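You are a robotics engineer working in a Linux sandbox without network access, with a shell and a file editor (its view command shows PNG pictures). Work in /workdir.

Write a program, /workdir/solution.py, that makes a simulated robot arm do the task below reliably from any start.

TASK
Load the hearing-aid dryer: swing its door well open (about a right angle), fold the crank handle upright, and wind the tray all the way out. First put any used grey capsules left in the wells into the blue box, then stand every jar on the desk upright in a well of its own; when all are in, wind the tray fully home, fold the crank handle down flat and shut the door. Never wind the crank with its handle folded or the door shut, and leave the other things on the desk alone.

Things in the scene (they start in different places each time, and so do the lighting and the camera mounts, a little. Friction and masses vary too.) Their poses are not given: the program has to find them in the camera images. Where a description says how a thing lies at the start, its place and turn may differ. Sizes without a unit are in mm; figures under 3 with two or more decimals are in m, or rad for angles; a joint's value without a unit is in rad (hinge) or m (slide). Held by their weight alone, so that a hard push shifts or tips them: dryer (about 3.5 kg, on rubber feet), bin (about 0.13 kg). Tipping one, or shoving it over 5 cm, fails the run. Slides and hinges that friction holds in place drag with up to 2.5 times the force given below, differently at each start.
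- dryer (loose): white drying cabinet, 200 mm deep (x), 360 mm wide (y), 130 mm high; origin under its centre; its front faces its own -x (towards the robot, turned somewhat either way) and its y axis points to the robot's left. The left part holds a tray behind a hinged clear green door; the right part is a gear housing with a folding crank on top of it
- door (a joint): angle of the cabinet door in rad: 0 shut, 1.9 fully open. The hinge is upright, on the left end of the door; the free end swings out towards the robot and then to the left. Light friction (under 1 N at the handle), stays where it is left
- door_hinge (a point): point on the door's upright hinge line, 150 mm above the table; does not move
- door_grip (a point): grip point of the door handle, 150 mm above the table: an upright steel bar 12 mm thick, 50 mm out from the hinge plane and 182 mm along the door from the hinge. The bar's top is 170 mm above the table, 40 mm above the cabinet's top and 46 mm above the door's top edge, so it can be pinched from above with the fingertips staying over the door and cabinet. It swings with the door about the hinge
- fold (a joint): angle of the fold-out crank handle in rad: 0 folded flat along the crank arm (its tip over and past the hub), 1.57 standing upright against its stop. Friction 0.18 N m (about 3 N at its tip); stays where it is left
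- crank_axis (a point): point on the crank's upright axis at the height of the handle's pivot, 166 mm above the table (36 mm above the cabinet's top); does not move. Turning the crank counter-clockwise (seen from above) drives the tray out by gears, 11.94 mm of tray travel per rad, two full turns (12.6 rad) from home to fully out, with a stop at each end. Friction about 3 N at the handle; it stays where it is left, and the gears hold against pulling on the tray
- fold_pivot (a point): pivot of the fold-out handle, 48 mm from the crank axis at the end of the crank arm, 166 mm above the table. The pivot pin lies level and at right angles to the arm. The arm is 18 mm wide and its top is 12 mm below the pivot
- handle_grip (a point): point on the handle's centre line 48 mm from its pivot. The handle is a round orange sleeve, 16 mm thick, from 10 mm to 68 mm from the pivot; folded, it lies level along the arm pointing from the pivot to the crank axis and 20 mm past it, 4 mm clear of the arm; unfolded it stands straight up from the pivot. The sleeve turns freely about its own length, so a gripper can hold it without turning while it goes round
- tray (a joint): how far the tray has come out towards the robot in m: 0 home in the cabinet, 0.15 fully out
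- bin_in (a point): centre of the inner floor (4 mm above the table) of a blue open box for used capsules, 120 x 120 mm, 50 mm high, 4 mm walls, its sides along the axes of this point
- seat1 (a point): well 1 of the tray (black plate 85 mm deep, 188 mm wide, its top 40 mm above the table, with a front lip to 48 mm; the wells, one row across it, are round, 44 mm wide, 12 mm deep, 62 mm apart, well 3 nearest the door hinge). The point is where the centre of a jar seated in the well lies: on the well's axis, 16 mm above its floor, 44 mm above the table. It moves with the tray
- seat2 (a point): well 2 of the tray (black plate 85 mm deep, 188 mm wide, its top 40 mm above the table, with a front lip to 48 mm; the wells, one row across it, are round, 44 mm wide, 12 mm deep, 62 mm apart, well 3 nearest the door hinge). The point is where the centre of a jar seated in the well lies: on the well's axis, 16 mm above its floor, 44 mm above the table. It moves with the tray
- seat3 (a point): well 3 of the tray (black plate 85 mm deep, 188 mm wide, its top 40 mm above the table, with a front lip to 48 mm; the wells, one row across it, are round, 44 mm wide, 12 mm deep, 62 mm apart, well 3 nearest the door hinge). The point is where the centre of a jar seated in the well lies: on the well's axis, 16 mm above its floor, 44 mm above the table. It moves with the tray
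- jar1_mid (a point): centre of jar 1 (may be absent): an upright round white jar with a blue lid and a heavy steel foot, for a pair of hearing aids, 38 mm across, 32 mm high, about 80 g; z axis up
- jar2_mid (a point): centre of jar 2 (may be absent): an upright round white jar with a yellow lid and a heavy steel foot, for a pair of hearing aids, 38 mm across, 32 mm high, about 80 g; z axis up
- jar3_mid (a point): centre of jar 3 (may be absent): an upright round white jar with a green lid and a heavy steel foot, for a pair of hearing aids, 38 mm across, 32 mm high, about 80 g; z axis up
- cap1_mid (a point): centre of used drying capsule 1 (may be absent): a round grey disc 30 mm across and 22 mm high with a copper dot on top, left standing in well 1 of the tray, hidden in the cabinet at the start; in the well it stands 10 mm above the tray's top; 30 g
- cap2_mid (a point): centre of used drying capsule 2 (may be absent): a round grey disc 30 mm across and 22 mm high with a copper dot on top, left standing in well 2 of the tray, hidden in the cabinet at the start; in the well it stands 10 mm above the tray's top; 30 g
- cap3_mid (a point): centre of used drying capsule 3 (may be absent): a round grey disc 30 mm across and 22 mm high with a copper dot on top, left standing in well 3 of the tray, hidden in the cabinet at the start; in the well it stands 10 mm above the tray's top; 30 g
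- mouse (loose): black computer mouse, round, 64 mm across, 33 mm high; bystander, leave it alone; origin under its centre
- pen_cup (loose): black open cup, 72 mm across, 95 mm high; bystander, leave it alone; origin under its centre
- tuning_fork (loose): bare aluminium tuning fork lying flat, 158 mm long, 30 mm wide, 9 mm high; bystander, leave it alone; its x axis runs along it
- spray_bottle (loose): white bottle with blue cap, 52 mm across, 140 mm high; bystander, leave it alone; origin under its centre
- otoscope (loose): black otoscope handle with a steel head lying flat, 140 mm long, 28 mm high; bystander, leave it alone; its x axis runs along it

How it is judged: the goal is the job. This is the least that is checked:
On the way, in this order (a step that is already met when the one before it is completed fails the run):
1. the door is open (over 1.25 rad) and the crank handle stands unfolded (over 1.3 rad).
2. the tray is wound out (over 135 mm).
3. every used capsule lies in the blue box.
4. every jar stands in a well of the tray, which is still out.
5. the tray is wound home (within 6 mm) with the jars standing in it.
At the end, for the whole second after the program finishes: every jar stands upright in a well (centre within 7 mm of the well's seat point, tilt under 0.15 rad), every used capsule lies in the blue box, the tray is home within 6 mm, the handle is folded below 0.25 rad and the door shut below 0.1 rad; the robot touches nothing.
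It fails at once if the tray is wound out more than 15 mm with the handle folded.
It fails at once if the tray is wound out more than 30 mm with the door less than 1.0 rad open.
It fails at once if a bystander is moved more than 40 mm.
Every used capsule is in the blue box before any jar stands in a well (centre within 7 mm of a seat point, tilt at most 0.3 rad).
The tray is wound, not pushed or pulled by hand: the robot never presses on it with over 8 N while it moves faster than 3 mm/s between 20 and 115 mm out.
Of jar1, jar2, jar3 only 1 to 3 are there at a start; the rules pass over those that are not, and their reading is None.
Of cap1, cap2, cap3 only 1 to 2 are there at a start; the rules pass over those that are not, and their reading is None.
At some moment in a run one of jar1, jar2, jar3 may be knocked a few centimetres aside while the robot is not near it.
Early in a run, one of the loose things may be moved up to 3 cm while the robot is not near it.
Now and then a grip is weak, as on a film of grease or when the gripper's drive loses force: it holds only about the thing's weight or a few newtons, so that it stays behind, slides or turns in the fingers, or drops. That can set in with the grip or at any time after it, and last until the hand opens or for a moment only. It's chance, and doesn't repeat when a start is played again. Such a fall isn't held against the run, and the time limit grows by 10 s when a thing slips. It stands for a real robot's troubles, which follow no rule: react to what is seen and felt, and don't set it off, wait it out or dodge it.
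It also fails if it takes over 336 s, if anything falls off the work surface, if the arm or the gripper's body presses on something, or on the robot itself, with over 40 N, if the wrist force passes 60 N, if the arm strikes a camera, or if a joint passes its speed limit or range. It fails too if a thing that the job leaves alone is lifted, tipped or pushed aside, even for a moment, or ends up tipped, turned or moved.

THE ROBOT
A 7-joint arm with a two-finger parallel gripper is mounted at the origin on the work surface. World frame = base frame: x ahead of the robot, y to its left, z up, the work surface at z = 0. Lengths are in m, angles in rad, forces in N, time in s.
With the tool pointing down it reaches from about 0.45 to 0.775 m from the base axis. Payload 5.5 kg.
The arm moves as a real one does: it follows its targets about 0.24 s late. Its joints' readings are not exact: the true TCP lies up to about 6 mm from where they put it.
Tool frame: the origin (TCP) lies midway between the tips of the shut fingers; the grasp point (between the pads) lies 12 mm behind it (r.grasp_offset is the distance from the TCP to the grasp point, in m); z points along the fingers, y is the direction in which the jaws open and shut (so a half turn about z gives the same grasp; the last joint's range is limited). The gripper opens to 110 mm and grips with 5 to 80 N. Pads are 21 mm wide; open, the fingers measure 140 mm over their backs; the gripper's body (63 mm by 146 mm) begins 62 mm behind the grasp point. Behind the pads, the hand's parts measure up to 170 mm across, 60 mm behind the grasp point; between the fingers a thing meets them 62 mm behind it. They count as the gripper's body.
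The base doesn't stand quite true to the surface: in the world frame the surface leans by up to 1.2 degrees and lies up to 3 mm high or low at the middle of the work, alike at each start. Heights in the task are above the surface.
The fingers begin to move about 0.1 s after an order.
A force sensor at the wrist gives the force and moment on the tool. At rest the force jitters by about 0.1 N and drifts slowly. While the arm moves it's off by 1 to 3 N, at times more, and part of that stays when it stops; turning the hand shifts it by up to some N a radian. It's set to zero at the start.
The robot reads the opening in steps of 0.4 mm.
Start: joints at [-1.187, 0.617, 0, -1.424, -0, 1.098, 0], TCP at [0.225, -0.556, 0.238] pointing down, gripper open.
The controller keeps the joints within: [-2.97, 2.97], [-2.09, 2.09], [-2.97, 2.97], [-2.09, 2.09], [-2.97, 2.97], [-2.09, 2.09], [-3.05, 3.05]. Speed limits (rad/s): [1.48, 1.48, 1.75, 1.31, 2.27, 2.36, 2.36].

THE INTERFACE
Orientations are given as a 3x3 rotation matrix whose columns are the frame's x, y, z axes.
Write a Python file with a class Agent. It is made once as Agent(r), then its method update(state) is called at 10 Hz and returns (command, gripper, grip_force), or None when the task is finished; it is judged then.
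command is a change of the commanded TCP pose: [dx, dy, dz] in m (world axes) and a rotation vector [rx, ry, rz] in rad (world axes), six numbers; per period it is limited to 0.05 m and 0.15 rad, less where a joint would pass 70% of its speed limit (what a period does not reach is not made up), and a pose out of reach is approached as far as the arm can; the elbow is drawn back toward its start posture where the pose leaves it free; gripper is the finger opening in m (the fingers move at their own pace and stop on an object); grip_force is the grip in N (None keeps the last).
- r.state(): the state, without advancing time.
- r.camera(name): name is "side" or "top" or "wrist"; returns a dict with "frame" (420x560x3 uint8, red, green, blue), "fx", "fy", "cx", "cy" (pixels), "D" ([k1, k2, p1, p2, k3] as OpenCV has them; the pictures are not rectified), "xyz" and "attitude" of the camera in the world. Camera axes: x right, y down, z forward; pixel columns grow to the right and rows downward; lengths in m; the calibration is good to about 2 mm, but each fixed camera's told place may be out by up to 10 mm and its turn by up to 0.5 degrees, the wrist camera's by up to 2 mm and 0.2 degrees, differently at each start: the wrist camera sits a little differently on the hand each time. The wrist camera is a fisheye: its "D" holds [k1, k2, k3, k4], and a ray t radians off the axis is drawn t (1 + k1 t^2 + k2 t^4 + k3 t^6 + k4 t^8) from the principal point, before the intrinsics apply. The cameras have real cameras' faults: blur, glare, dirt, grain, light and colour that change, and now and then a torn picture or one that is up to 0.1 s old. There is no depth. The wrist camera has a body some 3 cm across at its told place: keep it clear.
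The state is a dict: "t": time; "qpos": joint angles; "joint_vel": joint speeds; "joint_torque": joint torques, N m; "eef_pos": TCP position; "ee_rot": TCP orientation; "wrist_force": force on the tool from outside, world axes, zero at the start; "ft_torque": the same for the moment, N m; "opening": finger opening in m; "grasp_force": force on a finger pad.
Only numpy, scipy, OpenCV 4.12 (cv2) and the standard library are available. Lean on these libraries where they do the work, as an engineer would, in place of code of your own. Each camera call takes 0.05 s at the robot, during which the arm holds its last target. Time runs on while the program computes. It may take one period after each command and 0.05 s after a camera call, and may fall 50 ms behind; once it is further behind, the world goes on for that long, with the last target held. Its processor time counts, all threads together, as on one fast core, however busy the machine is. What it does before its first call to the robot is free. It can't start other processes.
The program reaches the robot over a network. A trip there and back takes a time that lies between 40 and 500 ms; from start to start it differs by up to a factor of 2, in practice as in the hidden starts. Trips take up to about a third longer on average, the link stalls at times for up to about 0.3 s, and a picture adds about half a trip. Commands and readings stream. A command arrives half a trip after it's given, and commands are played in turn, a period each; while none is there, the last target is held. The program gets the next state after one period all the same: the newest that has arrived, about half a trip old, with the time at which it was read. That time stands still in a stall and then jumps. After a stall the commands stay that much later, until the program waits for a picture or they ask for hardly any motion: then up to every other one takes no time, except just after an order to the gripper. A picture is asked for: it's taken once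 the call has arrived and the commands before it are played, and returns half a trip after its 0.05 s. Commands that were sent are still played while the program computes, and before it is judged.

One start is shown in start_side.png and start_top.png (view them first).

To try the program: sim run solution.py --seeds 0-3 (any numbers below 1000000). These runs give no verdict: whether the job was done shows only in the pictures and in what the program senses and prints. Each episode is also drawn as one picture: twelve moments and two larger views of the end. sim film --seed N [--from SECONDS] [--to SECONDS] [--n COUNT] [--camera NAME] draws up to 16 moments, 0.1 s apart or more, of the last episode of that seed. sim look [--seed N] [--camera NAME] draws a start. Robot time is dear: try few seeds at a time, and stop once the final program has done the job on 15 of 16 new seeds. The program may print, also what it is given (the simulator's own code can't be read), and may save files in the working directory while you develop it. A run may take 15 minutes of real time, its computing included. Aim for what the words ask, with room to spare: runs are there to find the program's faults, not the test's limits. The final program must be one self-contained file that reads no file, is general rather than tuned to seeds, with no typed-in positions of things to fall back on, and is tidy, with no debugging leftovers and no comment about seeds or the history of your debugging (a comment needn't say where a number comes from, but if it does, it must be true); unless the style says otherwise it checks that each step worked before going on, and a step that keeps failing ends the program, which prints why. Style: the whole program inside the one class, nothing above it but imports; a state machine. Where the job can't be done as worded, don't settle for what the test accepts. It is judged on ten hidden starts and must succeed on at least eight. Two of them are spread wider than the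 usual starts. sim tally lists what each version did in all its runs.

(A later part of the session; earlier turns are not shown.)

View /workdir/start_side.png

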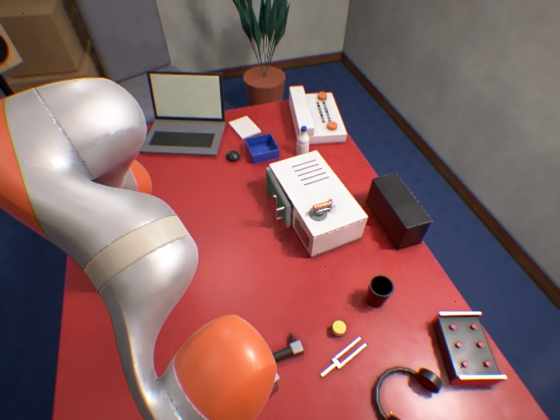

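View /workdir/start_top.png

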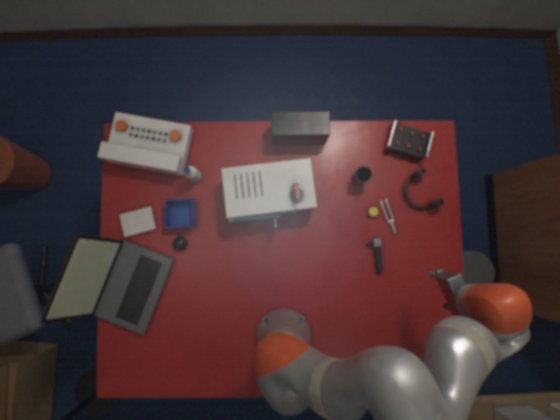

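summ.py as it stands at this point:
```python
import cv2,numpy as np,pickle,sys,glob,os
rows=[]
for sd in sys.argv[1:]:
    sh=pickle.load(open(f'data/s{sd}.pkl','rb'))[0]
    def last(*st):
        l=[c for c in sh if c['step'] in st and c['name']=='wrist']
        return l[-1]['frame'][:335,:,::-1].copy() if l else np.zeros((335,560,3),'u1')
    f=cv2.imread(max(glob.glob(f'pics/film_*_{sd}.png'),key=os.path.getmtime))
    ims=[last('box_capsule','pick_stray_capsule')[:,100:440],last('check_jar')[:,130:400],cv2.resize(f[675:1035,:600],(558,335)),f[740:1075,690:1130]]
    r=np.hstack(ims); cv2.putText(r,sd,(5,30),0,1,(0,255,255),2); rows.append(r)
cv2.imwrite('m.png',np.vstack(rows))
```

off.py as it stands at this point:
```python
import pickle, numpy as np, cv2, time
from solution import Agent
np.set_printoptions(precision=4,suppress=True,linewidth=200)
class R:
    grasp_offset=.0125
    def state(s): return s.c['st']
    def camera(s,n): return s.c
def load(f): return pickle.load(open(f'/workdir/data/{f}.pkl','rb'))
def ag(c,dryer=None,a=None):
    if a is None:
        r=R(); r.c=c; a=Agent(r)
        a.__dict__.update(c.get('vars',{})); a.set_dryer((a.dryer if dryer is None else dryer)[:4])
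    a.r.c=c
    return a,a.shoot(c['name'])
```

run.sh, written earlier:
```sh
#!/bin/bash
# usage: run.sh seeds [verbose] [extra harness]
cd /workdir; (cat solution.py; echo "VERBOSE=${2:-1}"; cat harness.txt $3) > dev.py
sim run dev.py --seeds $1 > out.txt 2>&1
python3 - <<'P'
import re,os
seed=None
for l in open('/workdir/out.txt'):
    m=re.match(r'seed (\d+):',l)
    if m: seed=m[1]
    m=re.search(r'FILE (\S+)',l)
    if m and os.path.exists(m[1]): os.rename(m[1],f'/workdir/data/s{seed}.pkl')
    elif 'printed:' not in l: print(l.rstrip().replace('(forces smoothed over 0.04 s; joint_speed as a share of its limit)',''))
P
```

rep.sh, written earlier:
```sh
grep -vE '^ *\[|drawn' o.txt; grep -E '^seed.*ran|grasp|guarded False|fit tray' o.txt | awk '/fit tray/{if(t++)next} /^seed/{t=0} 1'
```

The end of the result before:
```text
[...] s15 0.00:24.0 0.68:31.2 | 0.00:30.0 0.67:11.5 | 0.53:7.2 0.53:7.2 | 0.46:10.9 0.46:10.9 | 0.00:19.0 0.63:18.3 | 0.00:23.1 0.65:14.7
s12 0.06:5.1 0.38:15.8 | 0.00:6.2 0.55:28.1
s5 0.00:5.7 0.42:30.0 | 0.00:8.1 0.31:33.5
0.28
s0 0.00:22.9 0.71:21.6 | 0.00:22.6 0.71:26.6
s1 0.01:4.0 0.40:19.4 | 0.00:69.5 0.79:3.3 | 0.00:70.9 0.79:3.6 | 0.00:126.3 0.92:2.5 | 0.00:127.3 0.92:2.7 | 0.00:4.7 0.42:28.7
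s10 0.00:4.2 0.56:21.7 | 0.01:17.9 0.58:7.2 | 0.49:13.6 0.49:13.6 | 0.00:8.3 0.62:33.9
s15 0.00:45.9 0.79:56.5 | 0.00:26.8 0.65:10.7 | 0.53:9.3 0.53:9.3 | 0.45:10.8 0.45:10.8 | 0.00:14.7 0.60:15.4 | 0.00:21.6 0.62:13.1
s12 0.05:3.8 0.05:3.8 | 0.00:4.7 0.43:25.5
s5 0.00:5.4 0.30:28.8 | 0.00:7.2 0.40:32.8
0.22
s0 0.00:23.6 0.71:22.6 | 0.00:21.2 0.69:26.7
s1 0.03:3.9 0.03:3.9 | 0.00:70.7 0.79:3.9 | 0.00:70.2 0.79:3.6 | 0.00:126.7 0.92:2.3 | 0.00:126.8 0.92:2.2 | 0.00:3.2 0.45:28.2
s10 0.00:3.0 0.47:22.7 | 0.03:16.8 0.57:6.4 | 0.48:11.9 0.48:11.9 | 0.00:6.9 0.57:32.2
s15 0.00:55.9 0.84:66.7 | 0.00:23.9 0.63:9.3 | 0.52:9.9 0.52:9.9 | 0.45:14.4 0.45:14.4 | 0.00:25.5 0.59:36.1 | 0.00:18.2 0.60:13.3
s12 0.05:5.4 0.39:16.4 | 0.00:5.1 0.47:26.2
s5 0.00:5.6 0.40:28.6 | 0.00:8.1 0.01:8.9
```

```bash
cd /workdir && sed -i -E "s/max\(0\.[0-9]+ \* level/max(0.33 * level/" solution.py && sed -i "s/at={.*}\.get/at={('unfold_handle',1):12,('fold_handle',1):27}.get/" slip.txt && ./run.sh 15 1 slip.txt > o.txt; bash rep.sh; grep -E 'crank (T|F)|take|guide' o.txt; ./run.sh 4,17,18 1 > o.txt; bash rep.sh;  python3 summ.py 15 4 17 18
```

View /workdir/m.png

```text
seed 15: ran (233.82 s, 2.82 s of it while the program computed)
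  peaks : {'wrist_N': 17.28, 'joint_speed': 0.6}
    SLIP unfold_handle 34.3
    37 s, unfold_handle: the handle slipped from the fingers; trying again.
    137 s, carry_jar: the yellow jar slipped from the fingers; trying again.
    SLIP fold_handle 199.9
    203 s, fold_handle: the handle slipped from the fingers; trying again.
    Done: 1 capsule(s) in the box, 2 jar(s) in the shut dryer.
1 run
seed 15: ran (233.82 s, 2.82 s of it while the program computed)
       [14] 76.0 grasp (array([-0.1464,  0.4252,  0.028 ,  0.1309,  0.    ]), np.float32(0.0030948068))
       [15] 79.0 fit tray [-0.1854  0.0683  0.04  ] 0.7
       [19] 111.1 grasp (array([-0.149 , -0.2953,  0.018 , -1.309 ,  0.    ]), np.float32(0.008605072))
       [23] 131.0 grasp (array([-0.1328, -0.3601,  0.018 , -1.4399,  0.    ]), np.float32(0.0))
       [26] 149.8 grasp (array([-0.1227, -0.357 ,  0.018 , -1.4399,  0.    ]), np.float32(0.0))
       [3] 17.6 take None 0.0119 8.0 [-0.3 -0.2  0.2]
       [3] 22.6 guide (None, 40) min [-13.7  -7.8  -3.7] max [0.9 3.3 7. ] end [-1.2  1.3 -3.7] open 0.0119 0.0119
       [5] 29.7 crank True 0.035 0.0 0
       [5] 33.1 take None 0.0154 12.0 [-1.3  4.4  1. ]
       [5] 34.7 guide ('the handle slipped from the fingers', np.int64(10)) min [-1.4  1.9 -7.1] max [0.9 4.4 1. ] end [ 0.2  2.  -7. ] open 0.0154 0.0154
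       [6] 37.1 crank True 0.034 0.685 0
       [7] 38.7 crank True 0.027 0.547 0
       [7] 42.2 take None 0.015 12.0 [-2.5  9.7  2.9]
       [7] 45.4 guide (None, 28) min [-11.3   1.3  -4. ] max [-2.8  9.7 11.3] end [-6.3  1.3 11.1] open 0.0150 0.0150
       [8] 47.8 crank True 0.022 1.496 0
       [8] 51.4 take None 0.0154 25.0 [-0.5  6.6  2.5]
       [8] 66.3 guide (None, 145) min [-10.2  -6.2  -2.4] max [5.5 6.8 3.6] end [-0.1 -2.3  0.7] open 0.0154 0.0158
       [9] 68.8 crank True 12.577 1.571 0
       [15] 82.6 take None 0.0289 20.0 [-0.2  0.1  1.6]
       [20] 115.3 take None 0.0376 20.0 [-0.7  0.3  1.9]
       [24] 135.7 take None 0.0376 20.0 [-0.1  0.1  0.9]
       [27] 154.2 take None 0.0376 20.0 [-0.4  0.3  1.7]
       [31] 172.1 crank True 12.573 1.571 0
       [31] 175.5 take None 0.0154 25.0 [-0.2  0.9  1.2]
       [31] 190.4 guide (None, 146) min [-4.2 -3.6 -2.5] max [3.5 4.  4.3] end [ 0.1  2.6 -1.3] open 0.0154 0.0154
       [32] 192.8 crank True 0.012 1.571 0
       [33] 193.7 crank True 0.008 1.571 0
       [33] 197.2 take None 0.0154 12.0 [0.1 1.5 0.6]
       [33] 200.3 guide ('the handle slipped from the fingers', np.int64(26)) min [-0.2  0.9  0.5] max [5.9 2.  7.4] end [-0.2  1.7  6.9] open 0.0154 0.0154
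       [34] 202.9 crank True 0.025 0.711 0
       [35] 204.5 crank True 0.025 0.618 0
       [35] 207.9 take None 0.0154 12.0 [-2.5  9.1  2.4]
       [35] 209.8 guide (None, 17) min [-2.8  7.3  2.5] max [3.2 9.1 6.5] end [2.6 7.5 6.4] open 0.0154 0.0154
       [36] 212.8 crank True 0.017 0.0 0
       [37] 223.4 take None 0.0119 8.0 [-0.8  0.4  0.6]
       [37] 229.6 guide (None, 42) min [-1.1  0.  -8.2] max [5.  8.6 0.8] end [ 1.3  8.6 -0.4] open 0.0119 0.0119
seed 4: ran (209.07 s, 2.33 s of it while the program computed)
  peaks : {'wrist_N': 13.84, 'joint_speed': 0.59}
    Done: 2 capsule(s) in the box, 2 jar(s) in the shut dryer.
seed 17: ran (169.22 s, 2.44 s of it while the program computed)
  peaks : {'wrist_N': 10.71, 'joint_speed': 0.62}
    Done: 1 capsule(s) in the box, 1 jar(s) in the shut dryer.
seed 18: ran (200.41 s, 2.77 s of it while the program computed)
  peaks : {'wrist_N': 13.51, 'joint_speed': 0.53}
    Done: 2 capsule(s) in the box, 1 jar(s) in the shut dryer.
3 run
seed 4: ran (209.07 s, 2.33 s of it while the program computed)
       [12] 67.3 grasp (array([-0.0955,  0.344 ,  0.028 , -1.5708,  0.    ]), np.float32(0.0))
       [13] 70.4 fit tray [-0.185   0.0681  0.0375] 0.98
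       [18] 112.7 grasp (array([-0.1359, -0.2617,  0.018 , -1.5708,  0.    ]), np.float32(0.0))
       [22] 133.4 grasp (array([-0.1168, -0.3917,  0.018 , -1.5708,  0.    ]), np.float32(0.0))
seed 17: ran (169.22 s, 2.44 s of it while the program computed)
       [12] 67.3 grasp (array([-0.0718,  0.3413,  0.028 , -1.7017,  0.    ]), np.float32(0.0))
       [13] 70.1 fit tray [-0.1861  0.0672  0.0392] 0.98
       [17] 94.0 grasp (array([-0.249 , -0.2174,  0.018 , -1.5708,  0.    ]), np.float32(0.0))
seed 18: ran (200.41 s, 2.77 s of it while the program computed)
       [12] 66.9 grasp (array([-0.2004,  0.3756,  0.028 ,  0.1309,  0.    ]), np.float32(0.0))
       [13] 69.9 fit tray [-0.1862  0.0676  0.0406] 0.91
       [18] 121.2 grasp (array([-0.166 , -0.1869,  0.018 , -2.2253,  0.    ]), np.float32(0.0))
```

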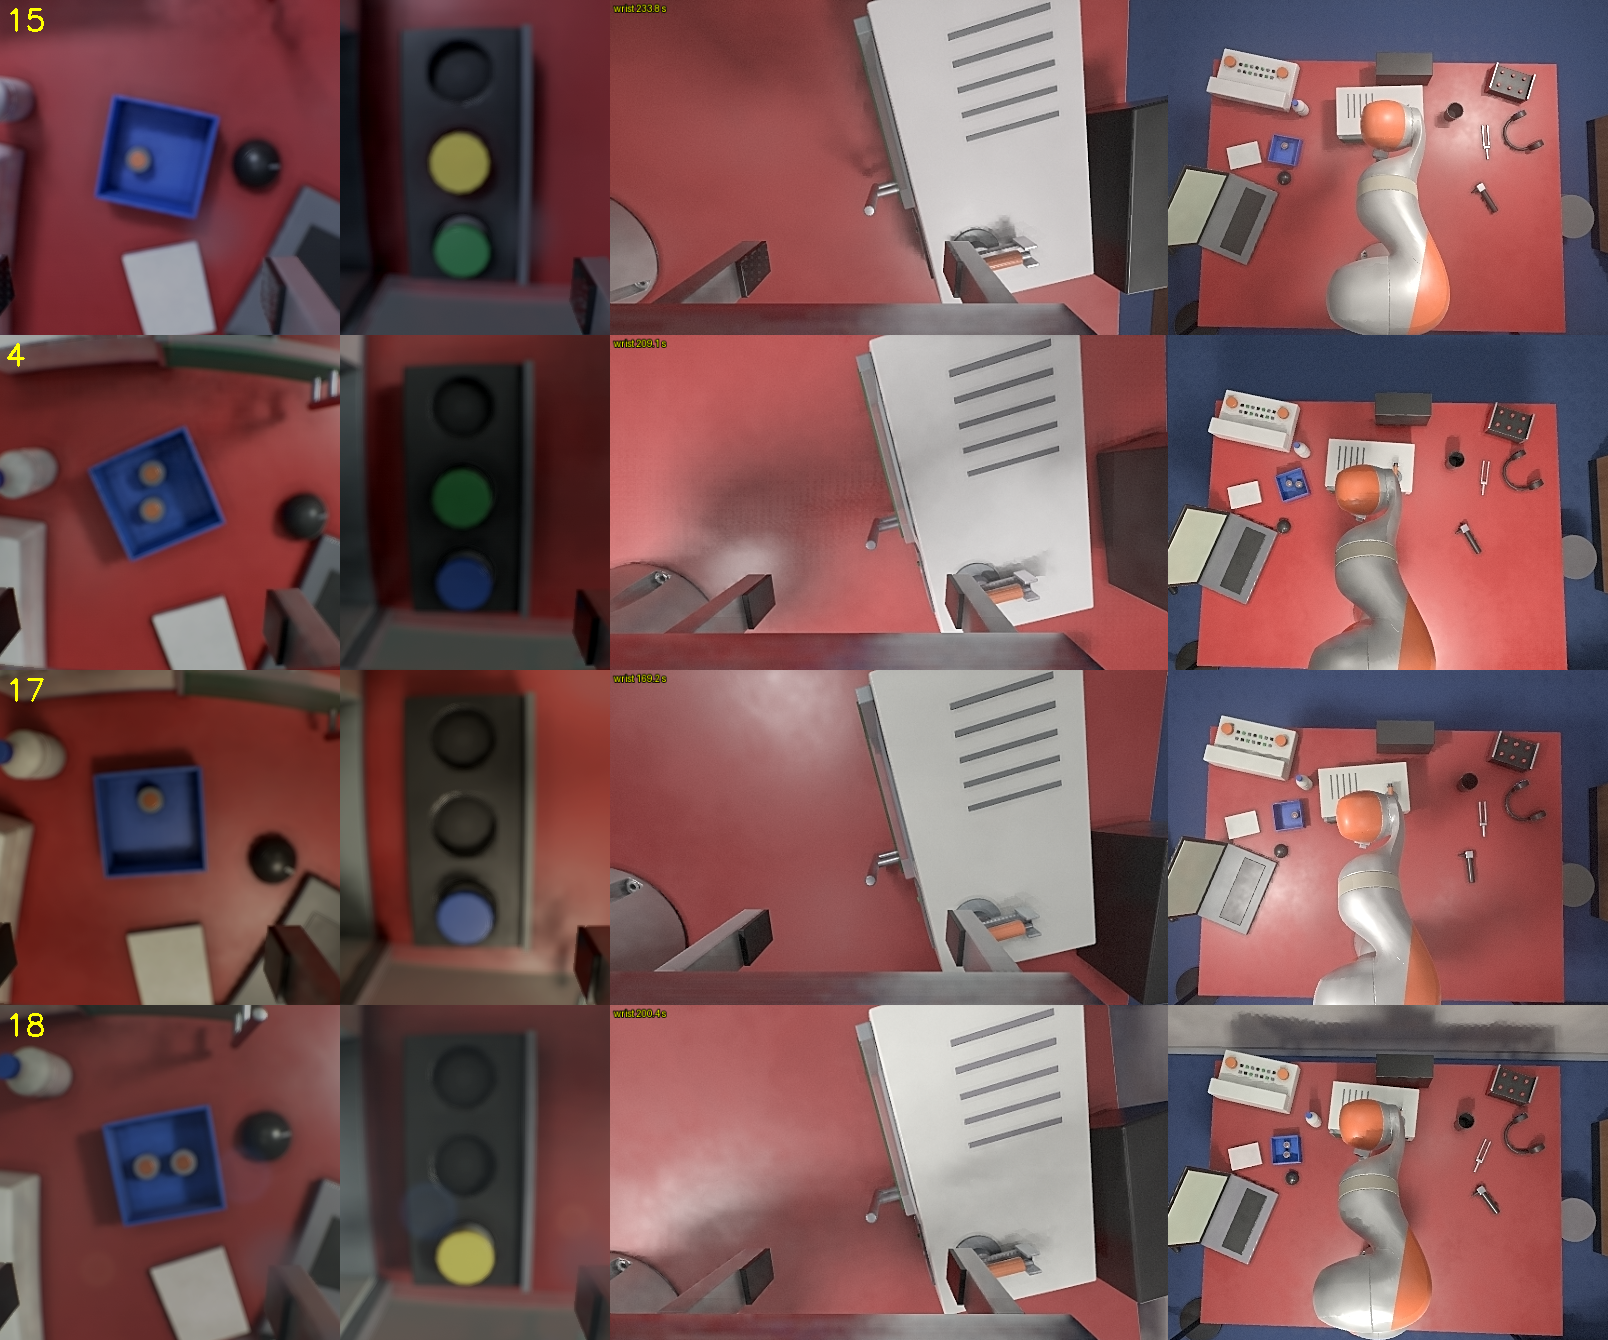

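```bash
cd /workdir && python3 - <<'E'
from off import *
sh,log=load('s15'); a,_=ag(sh[24])
for st,sp,n,j,g in log:
    if 135<st['t']<138.2: print(round(st['t'],2),n,a.to_local(st['eef_pos']),round(st['opening'],4),round(st['grasp_force'],1),np.round(st['wrist_force'],1))
E
sim tally | tail -8
```

```text
135.05 pick_jar [-0.1321 -0.3605  0.0173] 0.0558 0.0 [0.4 0.  0.5]
135.16 pick_jar [-0.132  -0.3605  0.0172] 0.0558 0.0 [0.3 0.1 0.5]
135.26 pick_jar [-0.1321 -0.3605  0.0171] 0.0388 0.7 [-0.3  0.1  0.7]
135.36 pick_jar [-0.132  -0.3605  0.0171] 0.0376 20.0 [0.1 0.1 1.1]
135.44 pick_jar [-0.132  -0.3605  0.0171] 0.0376 20.0 [0.1 0.1 1.3]
135.56 pick_jar [-0.132  -0.3605  0.0171] 0.0376 20.0 [0.1 0.2 1.4]
135.66 pick_jar [-0.132  -0.3605  0.0171] 0.0376 20.0 [0.2 0.2 1.5]
135.76 pick_jar [-0.132  -0.3605  0.0171] 0.0376 20.0 [0.1 0.2 1.5]
135.86 pick_jar [-0.1321 -0.3605  0.0171] 0.0376 20.0 [ 0.3 -0.  -0.1]
135.96 pick_jar [-0.1321 -0.3604  0.0176] 0.0376 20.0 [ 0.2 -0.2 -0.8]
136.06 pick_jar [-0.1321 -0.3604  0.019 ] 0.0376 20.0 [ 0.3 -0.1 -0.7]
136.15 pick_jar [-0.1321 -0.3604  0.0215] 0.0376 20.0 [ 0.5 -0.1 -0.7]
136.26 pick_jar [-0.1321 -0.3605  0.0255] 0.0376 20.0 [-0.1  0.  -0.6]
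136.36 pick_jar [-0.1321 -0.3605  0.0298] 0.0376 20.0 [ 0.3  0.1 -0.4]
136.38 pick_jar [-0.1321 -0.3605  0.0309] 0.0376 20.0 [-0.   0.2 -0.6]
136.55 pick_jar [-0.132  -0.3605  0.0372] 0.0376 20.0 [ 0.4 -0.2  0.3]
136.66 pick_jar [-0.132  -0.3605  0.0396] 0.0376 20.0 [0.3 0.4 0. ]
136.75 pick_jar [-0.132  -0.3605  0.0407] 0.0376 20.0 [ 0.4  0.1 -0.4]
136.85 pick_jar [-0.132  -0.3605  0.0414] 0.0376 20.0 [ 0.7  0.  -0.6]
136.96 carry_jar [-0.1321 -0.3605  0.0418] 0.0376 20.0 [ 0.4  0.1 -0.8]
137.05 carry_jar [-0.1321 -0.3605  0.0419] 0.0376 20.0 [ 0.3  0.2 -0.7]
137.16 carry_jar [-0.1321 -0.3605  0.042 ] 0.0376 11.1 [ 0.5  0.1 -1.3]
137.25 carry_jar [-0.1321 -0.3604  0.043 ] 0.0376 8.2 [ 0.1  0.5 -1.5]
137.36 carry_jar [-0.1321 -0.3604  0.0468] 0.0376 8.1 [-0.1  0.3 -1.2]
137.46 find_jars [-0.1321 -0.3604  0.0538] 0.0087 0.0 [ 0.3  0.2 -0.2]
137.56 find_jars [-0.1332 -0.3605  0.0624] 0.0012 0.0 [1.  0.4 0.4]
137.64 find_jars [-0.1359 -0.3605  0.0692] 0.0004 0.0 [ 0.8 -0.2  0.4]
137.76 find_jars [-0.1403 -0.3606  0.078 ] 0.0004 0.0 [-0.6  0.3 -0.8]
137.86 find_jars [-0.1426 -0.3606  0.0878] 0.0004 0.0 [ 0.1 -0.3 -0.8]
137.96 find_jars [-0.1439 -0.3606  0.1023] 0.0004 0.0 [-0.3  0.1 -0.7]
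138.06 find_jars [-0.1443 -0.3608  0.1213] 0.0004 0.0 [-0.3  0.7 -0.9]
138.16 find_jars [-0.1444 -0.3609  0.1429] 0.0004 0.0 [-0.1 -0.7 -0.9]
version 13, dev.py: 1 runs, on seeds 14; peak wrist force 13 N, highest fall 84 mm, largest shift of a thing to be left alone 0 mm
version 14, dev.py: 1 runs, on seeds 1; peak wrist force 13 N, highest fall 1 mm, largest shift of a thing to be left alone 0 mm
version 15, dev.py: 3 runs, on seeds 4-6; peak wrist force 18 N, highest fall 4 mm, largest shift of a thing to be left alone 0 mm
version 16, dev.py: 4 runs, on seeds 10,12,15-16; peak wrist force 18 N, highest fall 3 mm, largest shift of a thing to be left alone 0 mm
version 17, dev.py: 2 runs, on seeds 10,15; peak wrist force 15 N, highest fall 2 mm, largest shift of a thing to be left alone 0 mm
version 18, dev.py: 1 runs, on seeds 15; peak wrist force 17 N, highest fall 5 mm, largest shift of a thing to be left alone 0 mm
version 19, dev.py: 3 runs, on seeds 4,17-18; peak wrist force 14 N, highest fall 3 mm, largest shift of a thing to be left alone 0 mm
The program as it stands hasn't run.
```

```bash
cd /workdir && python3 -m pyflakes solution.py; awk 'length>112{print NR": "length}' solution.py; grep -n "crank_misfit\|dbg\|seed" solution.py; sim run solution.py --seeds 100-103 2>&1 | tee v1.txt
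```

```text
seed 100: ran (191.02 s, 2.21 s of it while the program computed)
  peaks (forces smoothed over 0.04 s; joint_speed as a share of its limit): {'wrist_N': 9.6, 'joint_speed': 0.62}
  printed:
    Done: 1 capsule(s) in the box, 2 jar(s) in the shut dryer.
seed 101: ran (211.04 s, 2.25 s of it while the program computed)
  peaks (forces smoothed over 0.04 s; joint_speed as a share of its limit): {'wrist_N': 11.44, 'joint_speed': 0.59}
  printed:
    Done: 2 capsule(s) in the box, 2 jar(s) in the shut dryer.
seed 102: ran (216.43 s, 2.29 s of it while the program computed)
  peaks (forces smoothed over 0.04 s; joint_speed as a share of its limit): {'wrist_N': 18.03, 'joint_speed': 0.55}
  printed:
    185 s, fold_handle: the handle stays at 0.20 rad; trying again.
    Done: 2 capsule(s) in the box, 2 jar(s) in the shut dryer.
seed 103: ran (208.03 s, 2.2 s of it while the program computed)
  peaks (forces smoothed over 0.04 s; joint_speed as a share of its limit): {'wrist_N': 15.23, 'joint_speed': 0.55}
  printed:
    Done: 2 capsule(s) in the box, 2 jar(s) in the shut dryer.
seed 100 drawn, picture: /workdir/pics/film_40_100.png
seed 101 drawn, picture: /workdir/pics/film_40_101.png
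seed 102 drawn, picture: /workdir/pics/film_40_102.png
seed 103 drawn, picture: /workdir/pics/film_40_103.png
4 run
```

View /workdir/pics/film_40_102.png

```bash
cd /workdir && sim film --seed 102 --from 176 --to 196 --n 16 --camera wrist
```

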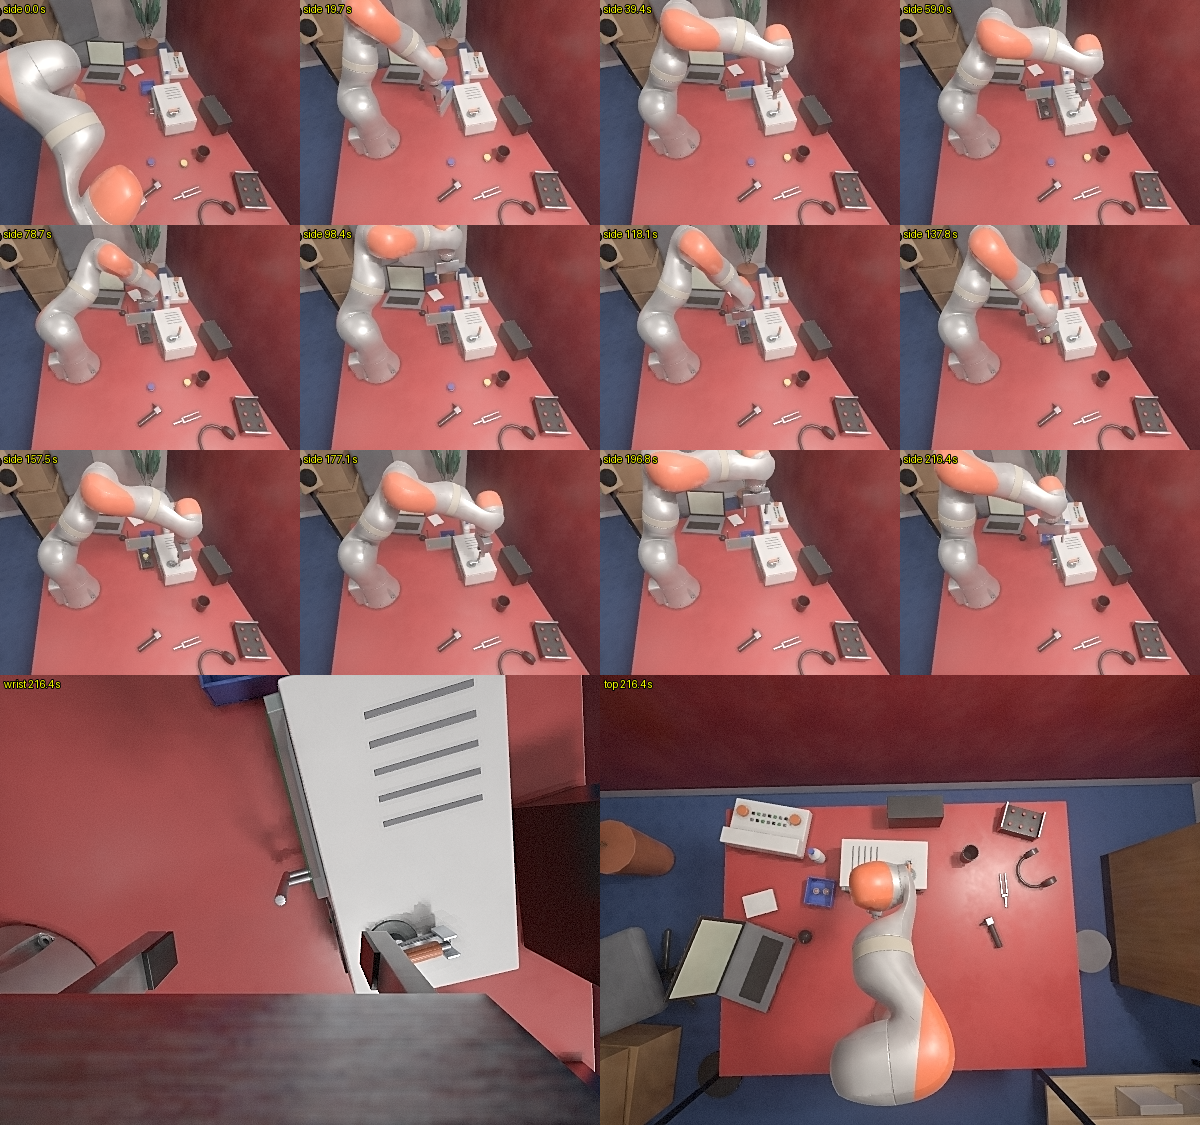

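```text
picture: /workdir/pics/part_8_102.png
```

View /workdir/pics/part_8_102.png

```bash
cd /workdir && for t in 5 184.5 196; do sim film --seed 102 --from $t --to $t --n 1 --camera side; done; python3 - <<'E'
import cv2,glob,os
fs=sorted(glob.glob('pics/part_*_102.png'),key=os.path.getmtime)[-3:]
ims=[cv2.imread(f) for f in fs]; print([i.shape for i in ims])
h,w=ims[0].shape[:2]
cv2.imwrite('m.png',np.hstack([cv2.resize(i[int(.42*h):int(.58*h),int(.52*w):int(.66*w)],(520,450),interpolation=cv2.INTER_CUBIC) for i in ims]))
E
```

View /workdir/m.png

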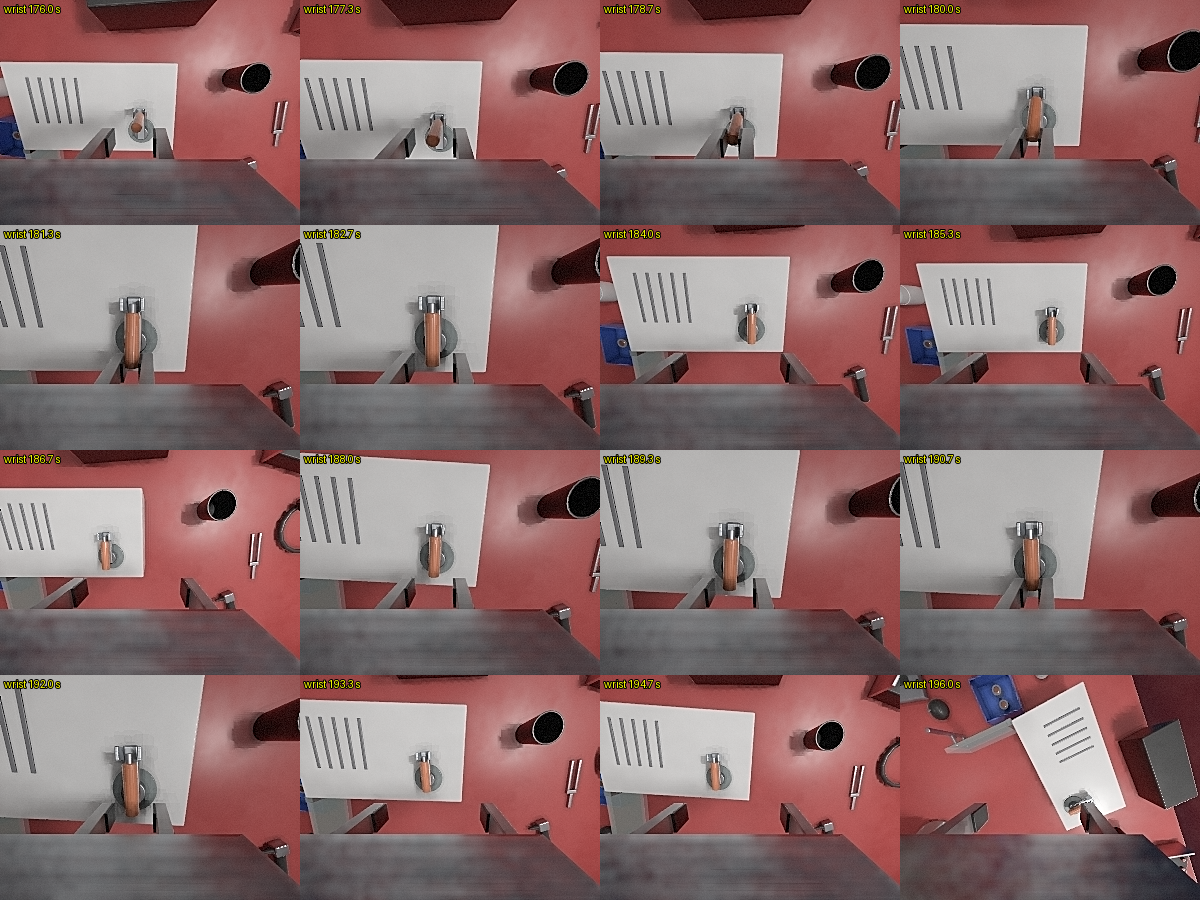

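```text
picture: /workdir/pics/part_9_102.png
picture: /workdir/pics/part_10_102.png
picture: /workdir/pics/part_11_102.png
[(450, 1200, 3), (450, 1200, 3), (450, 1200, 3)]
Traceback (most recent call last):
  File "<stdin>", line 5, in <module>
NameError: name 'np' is not defined
```

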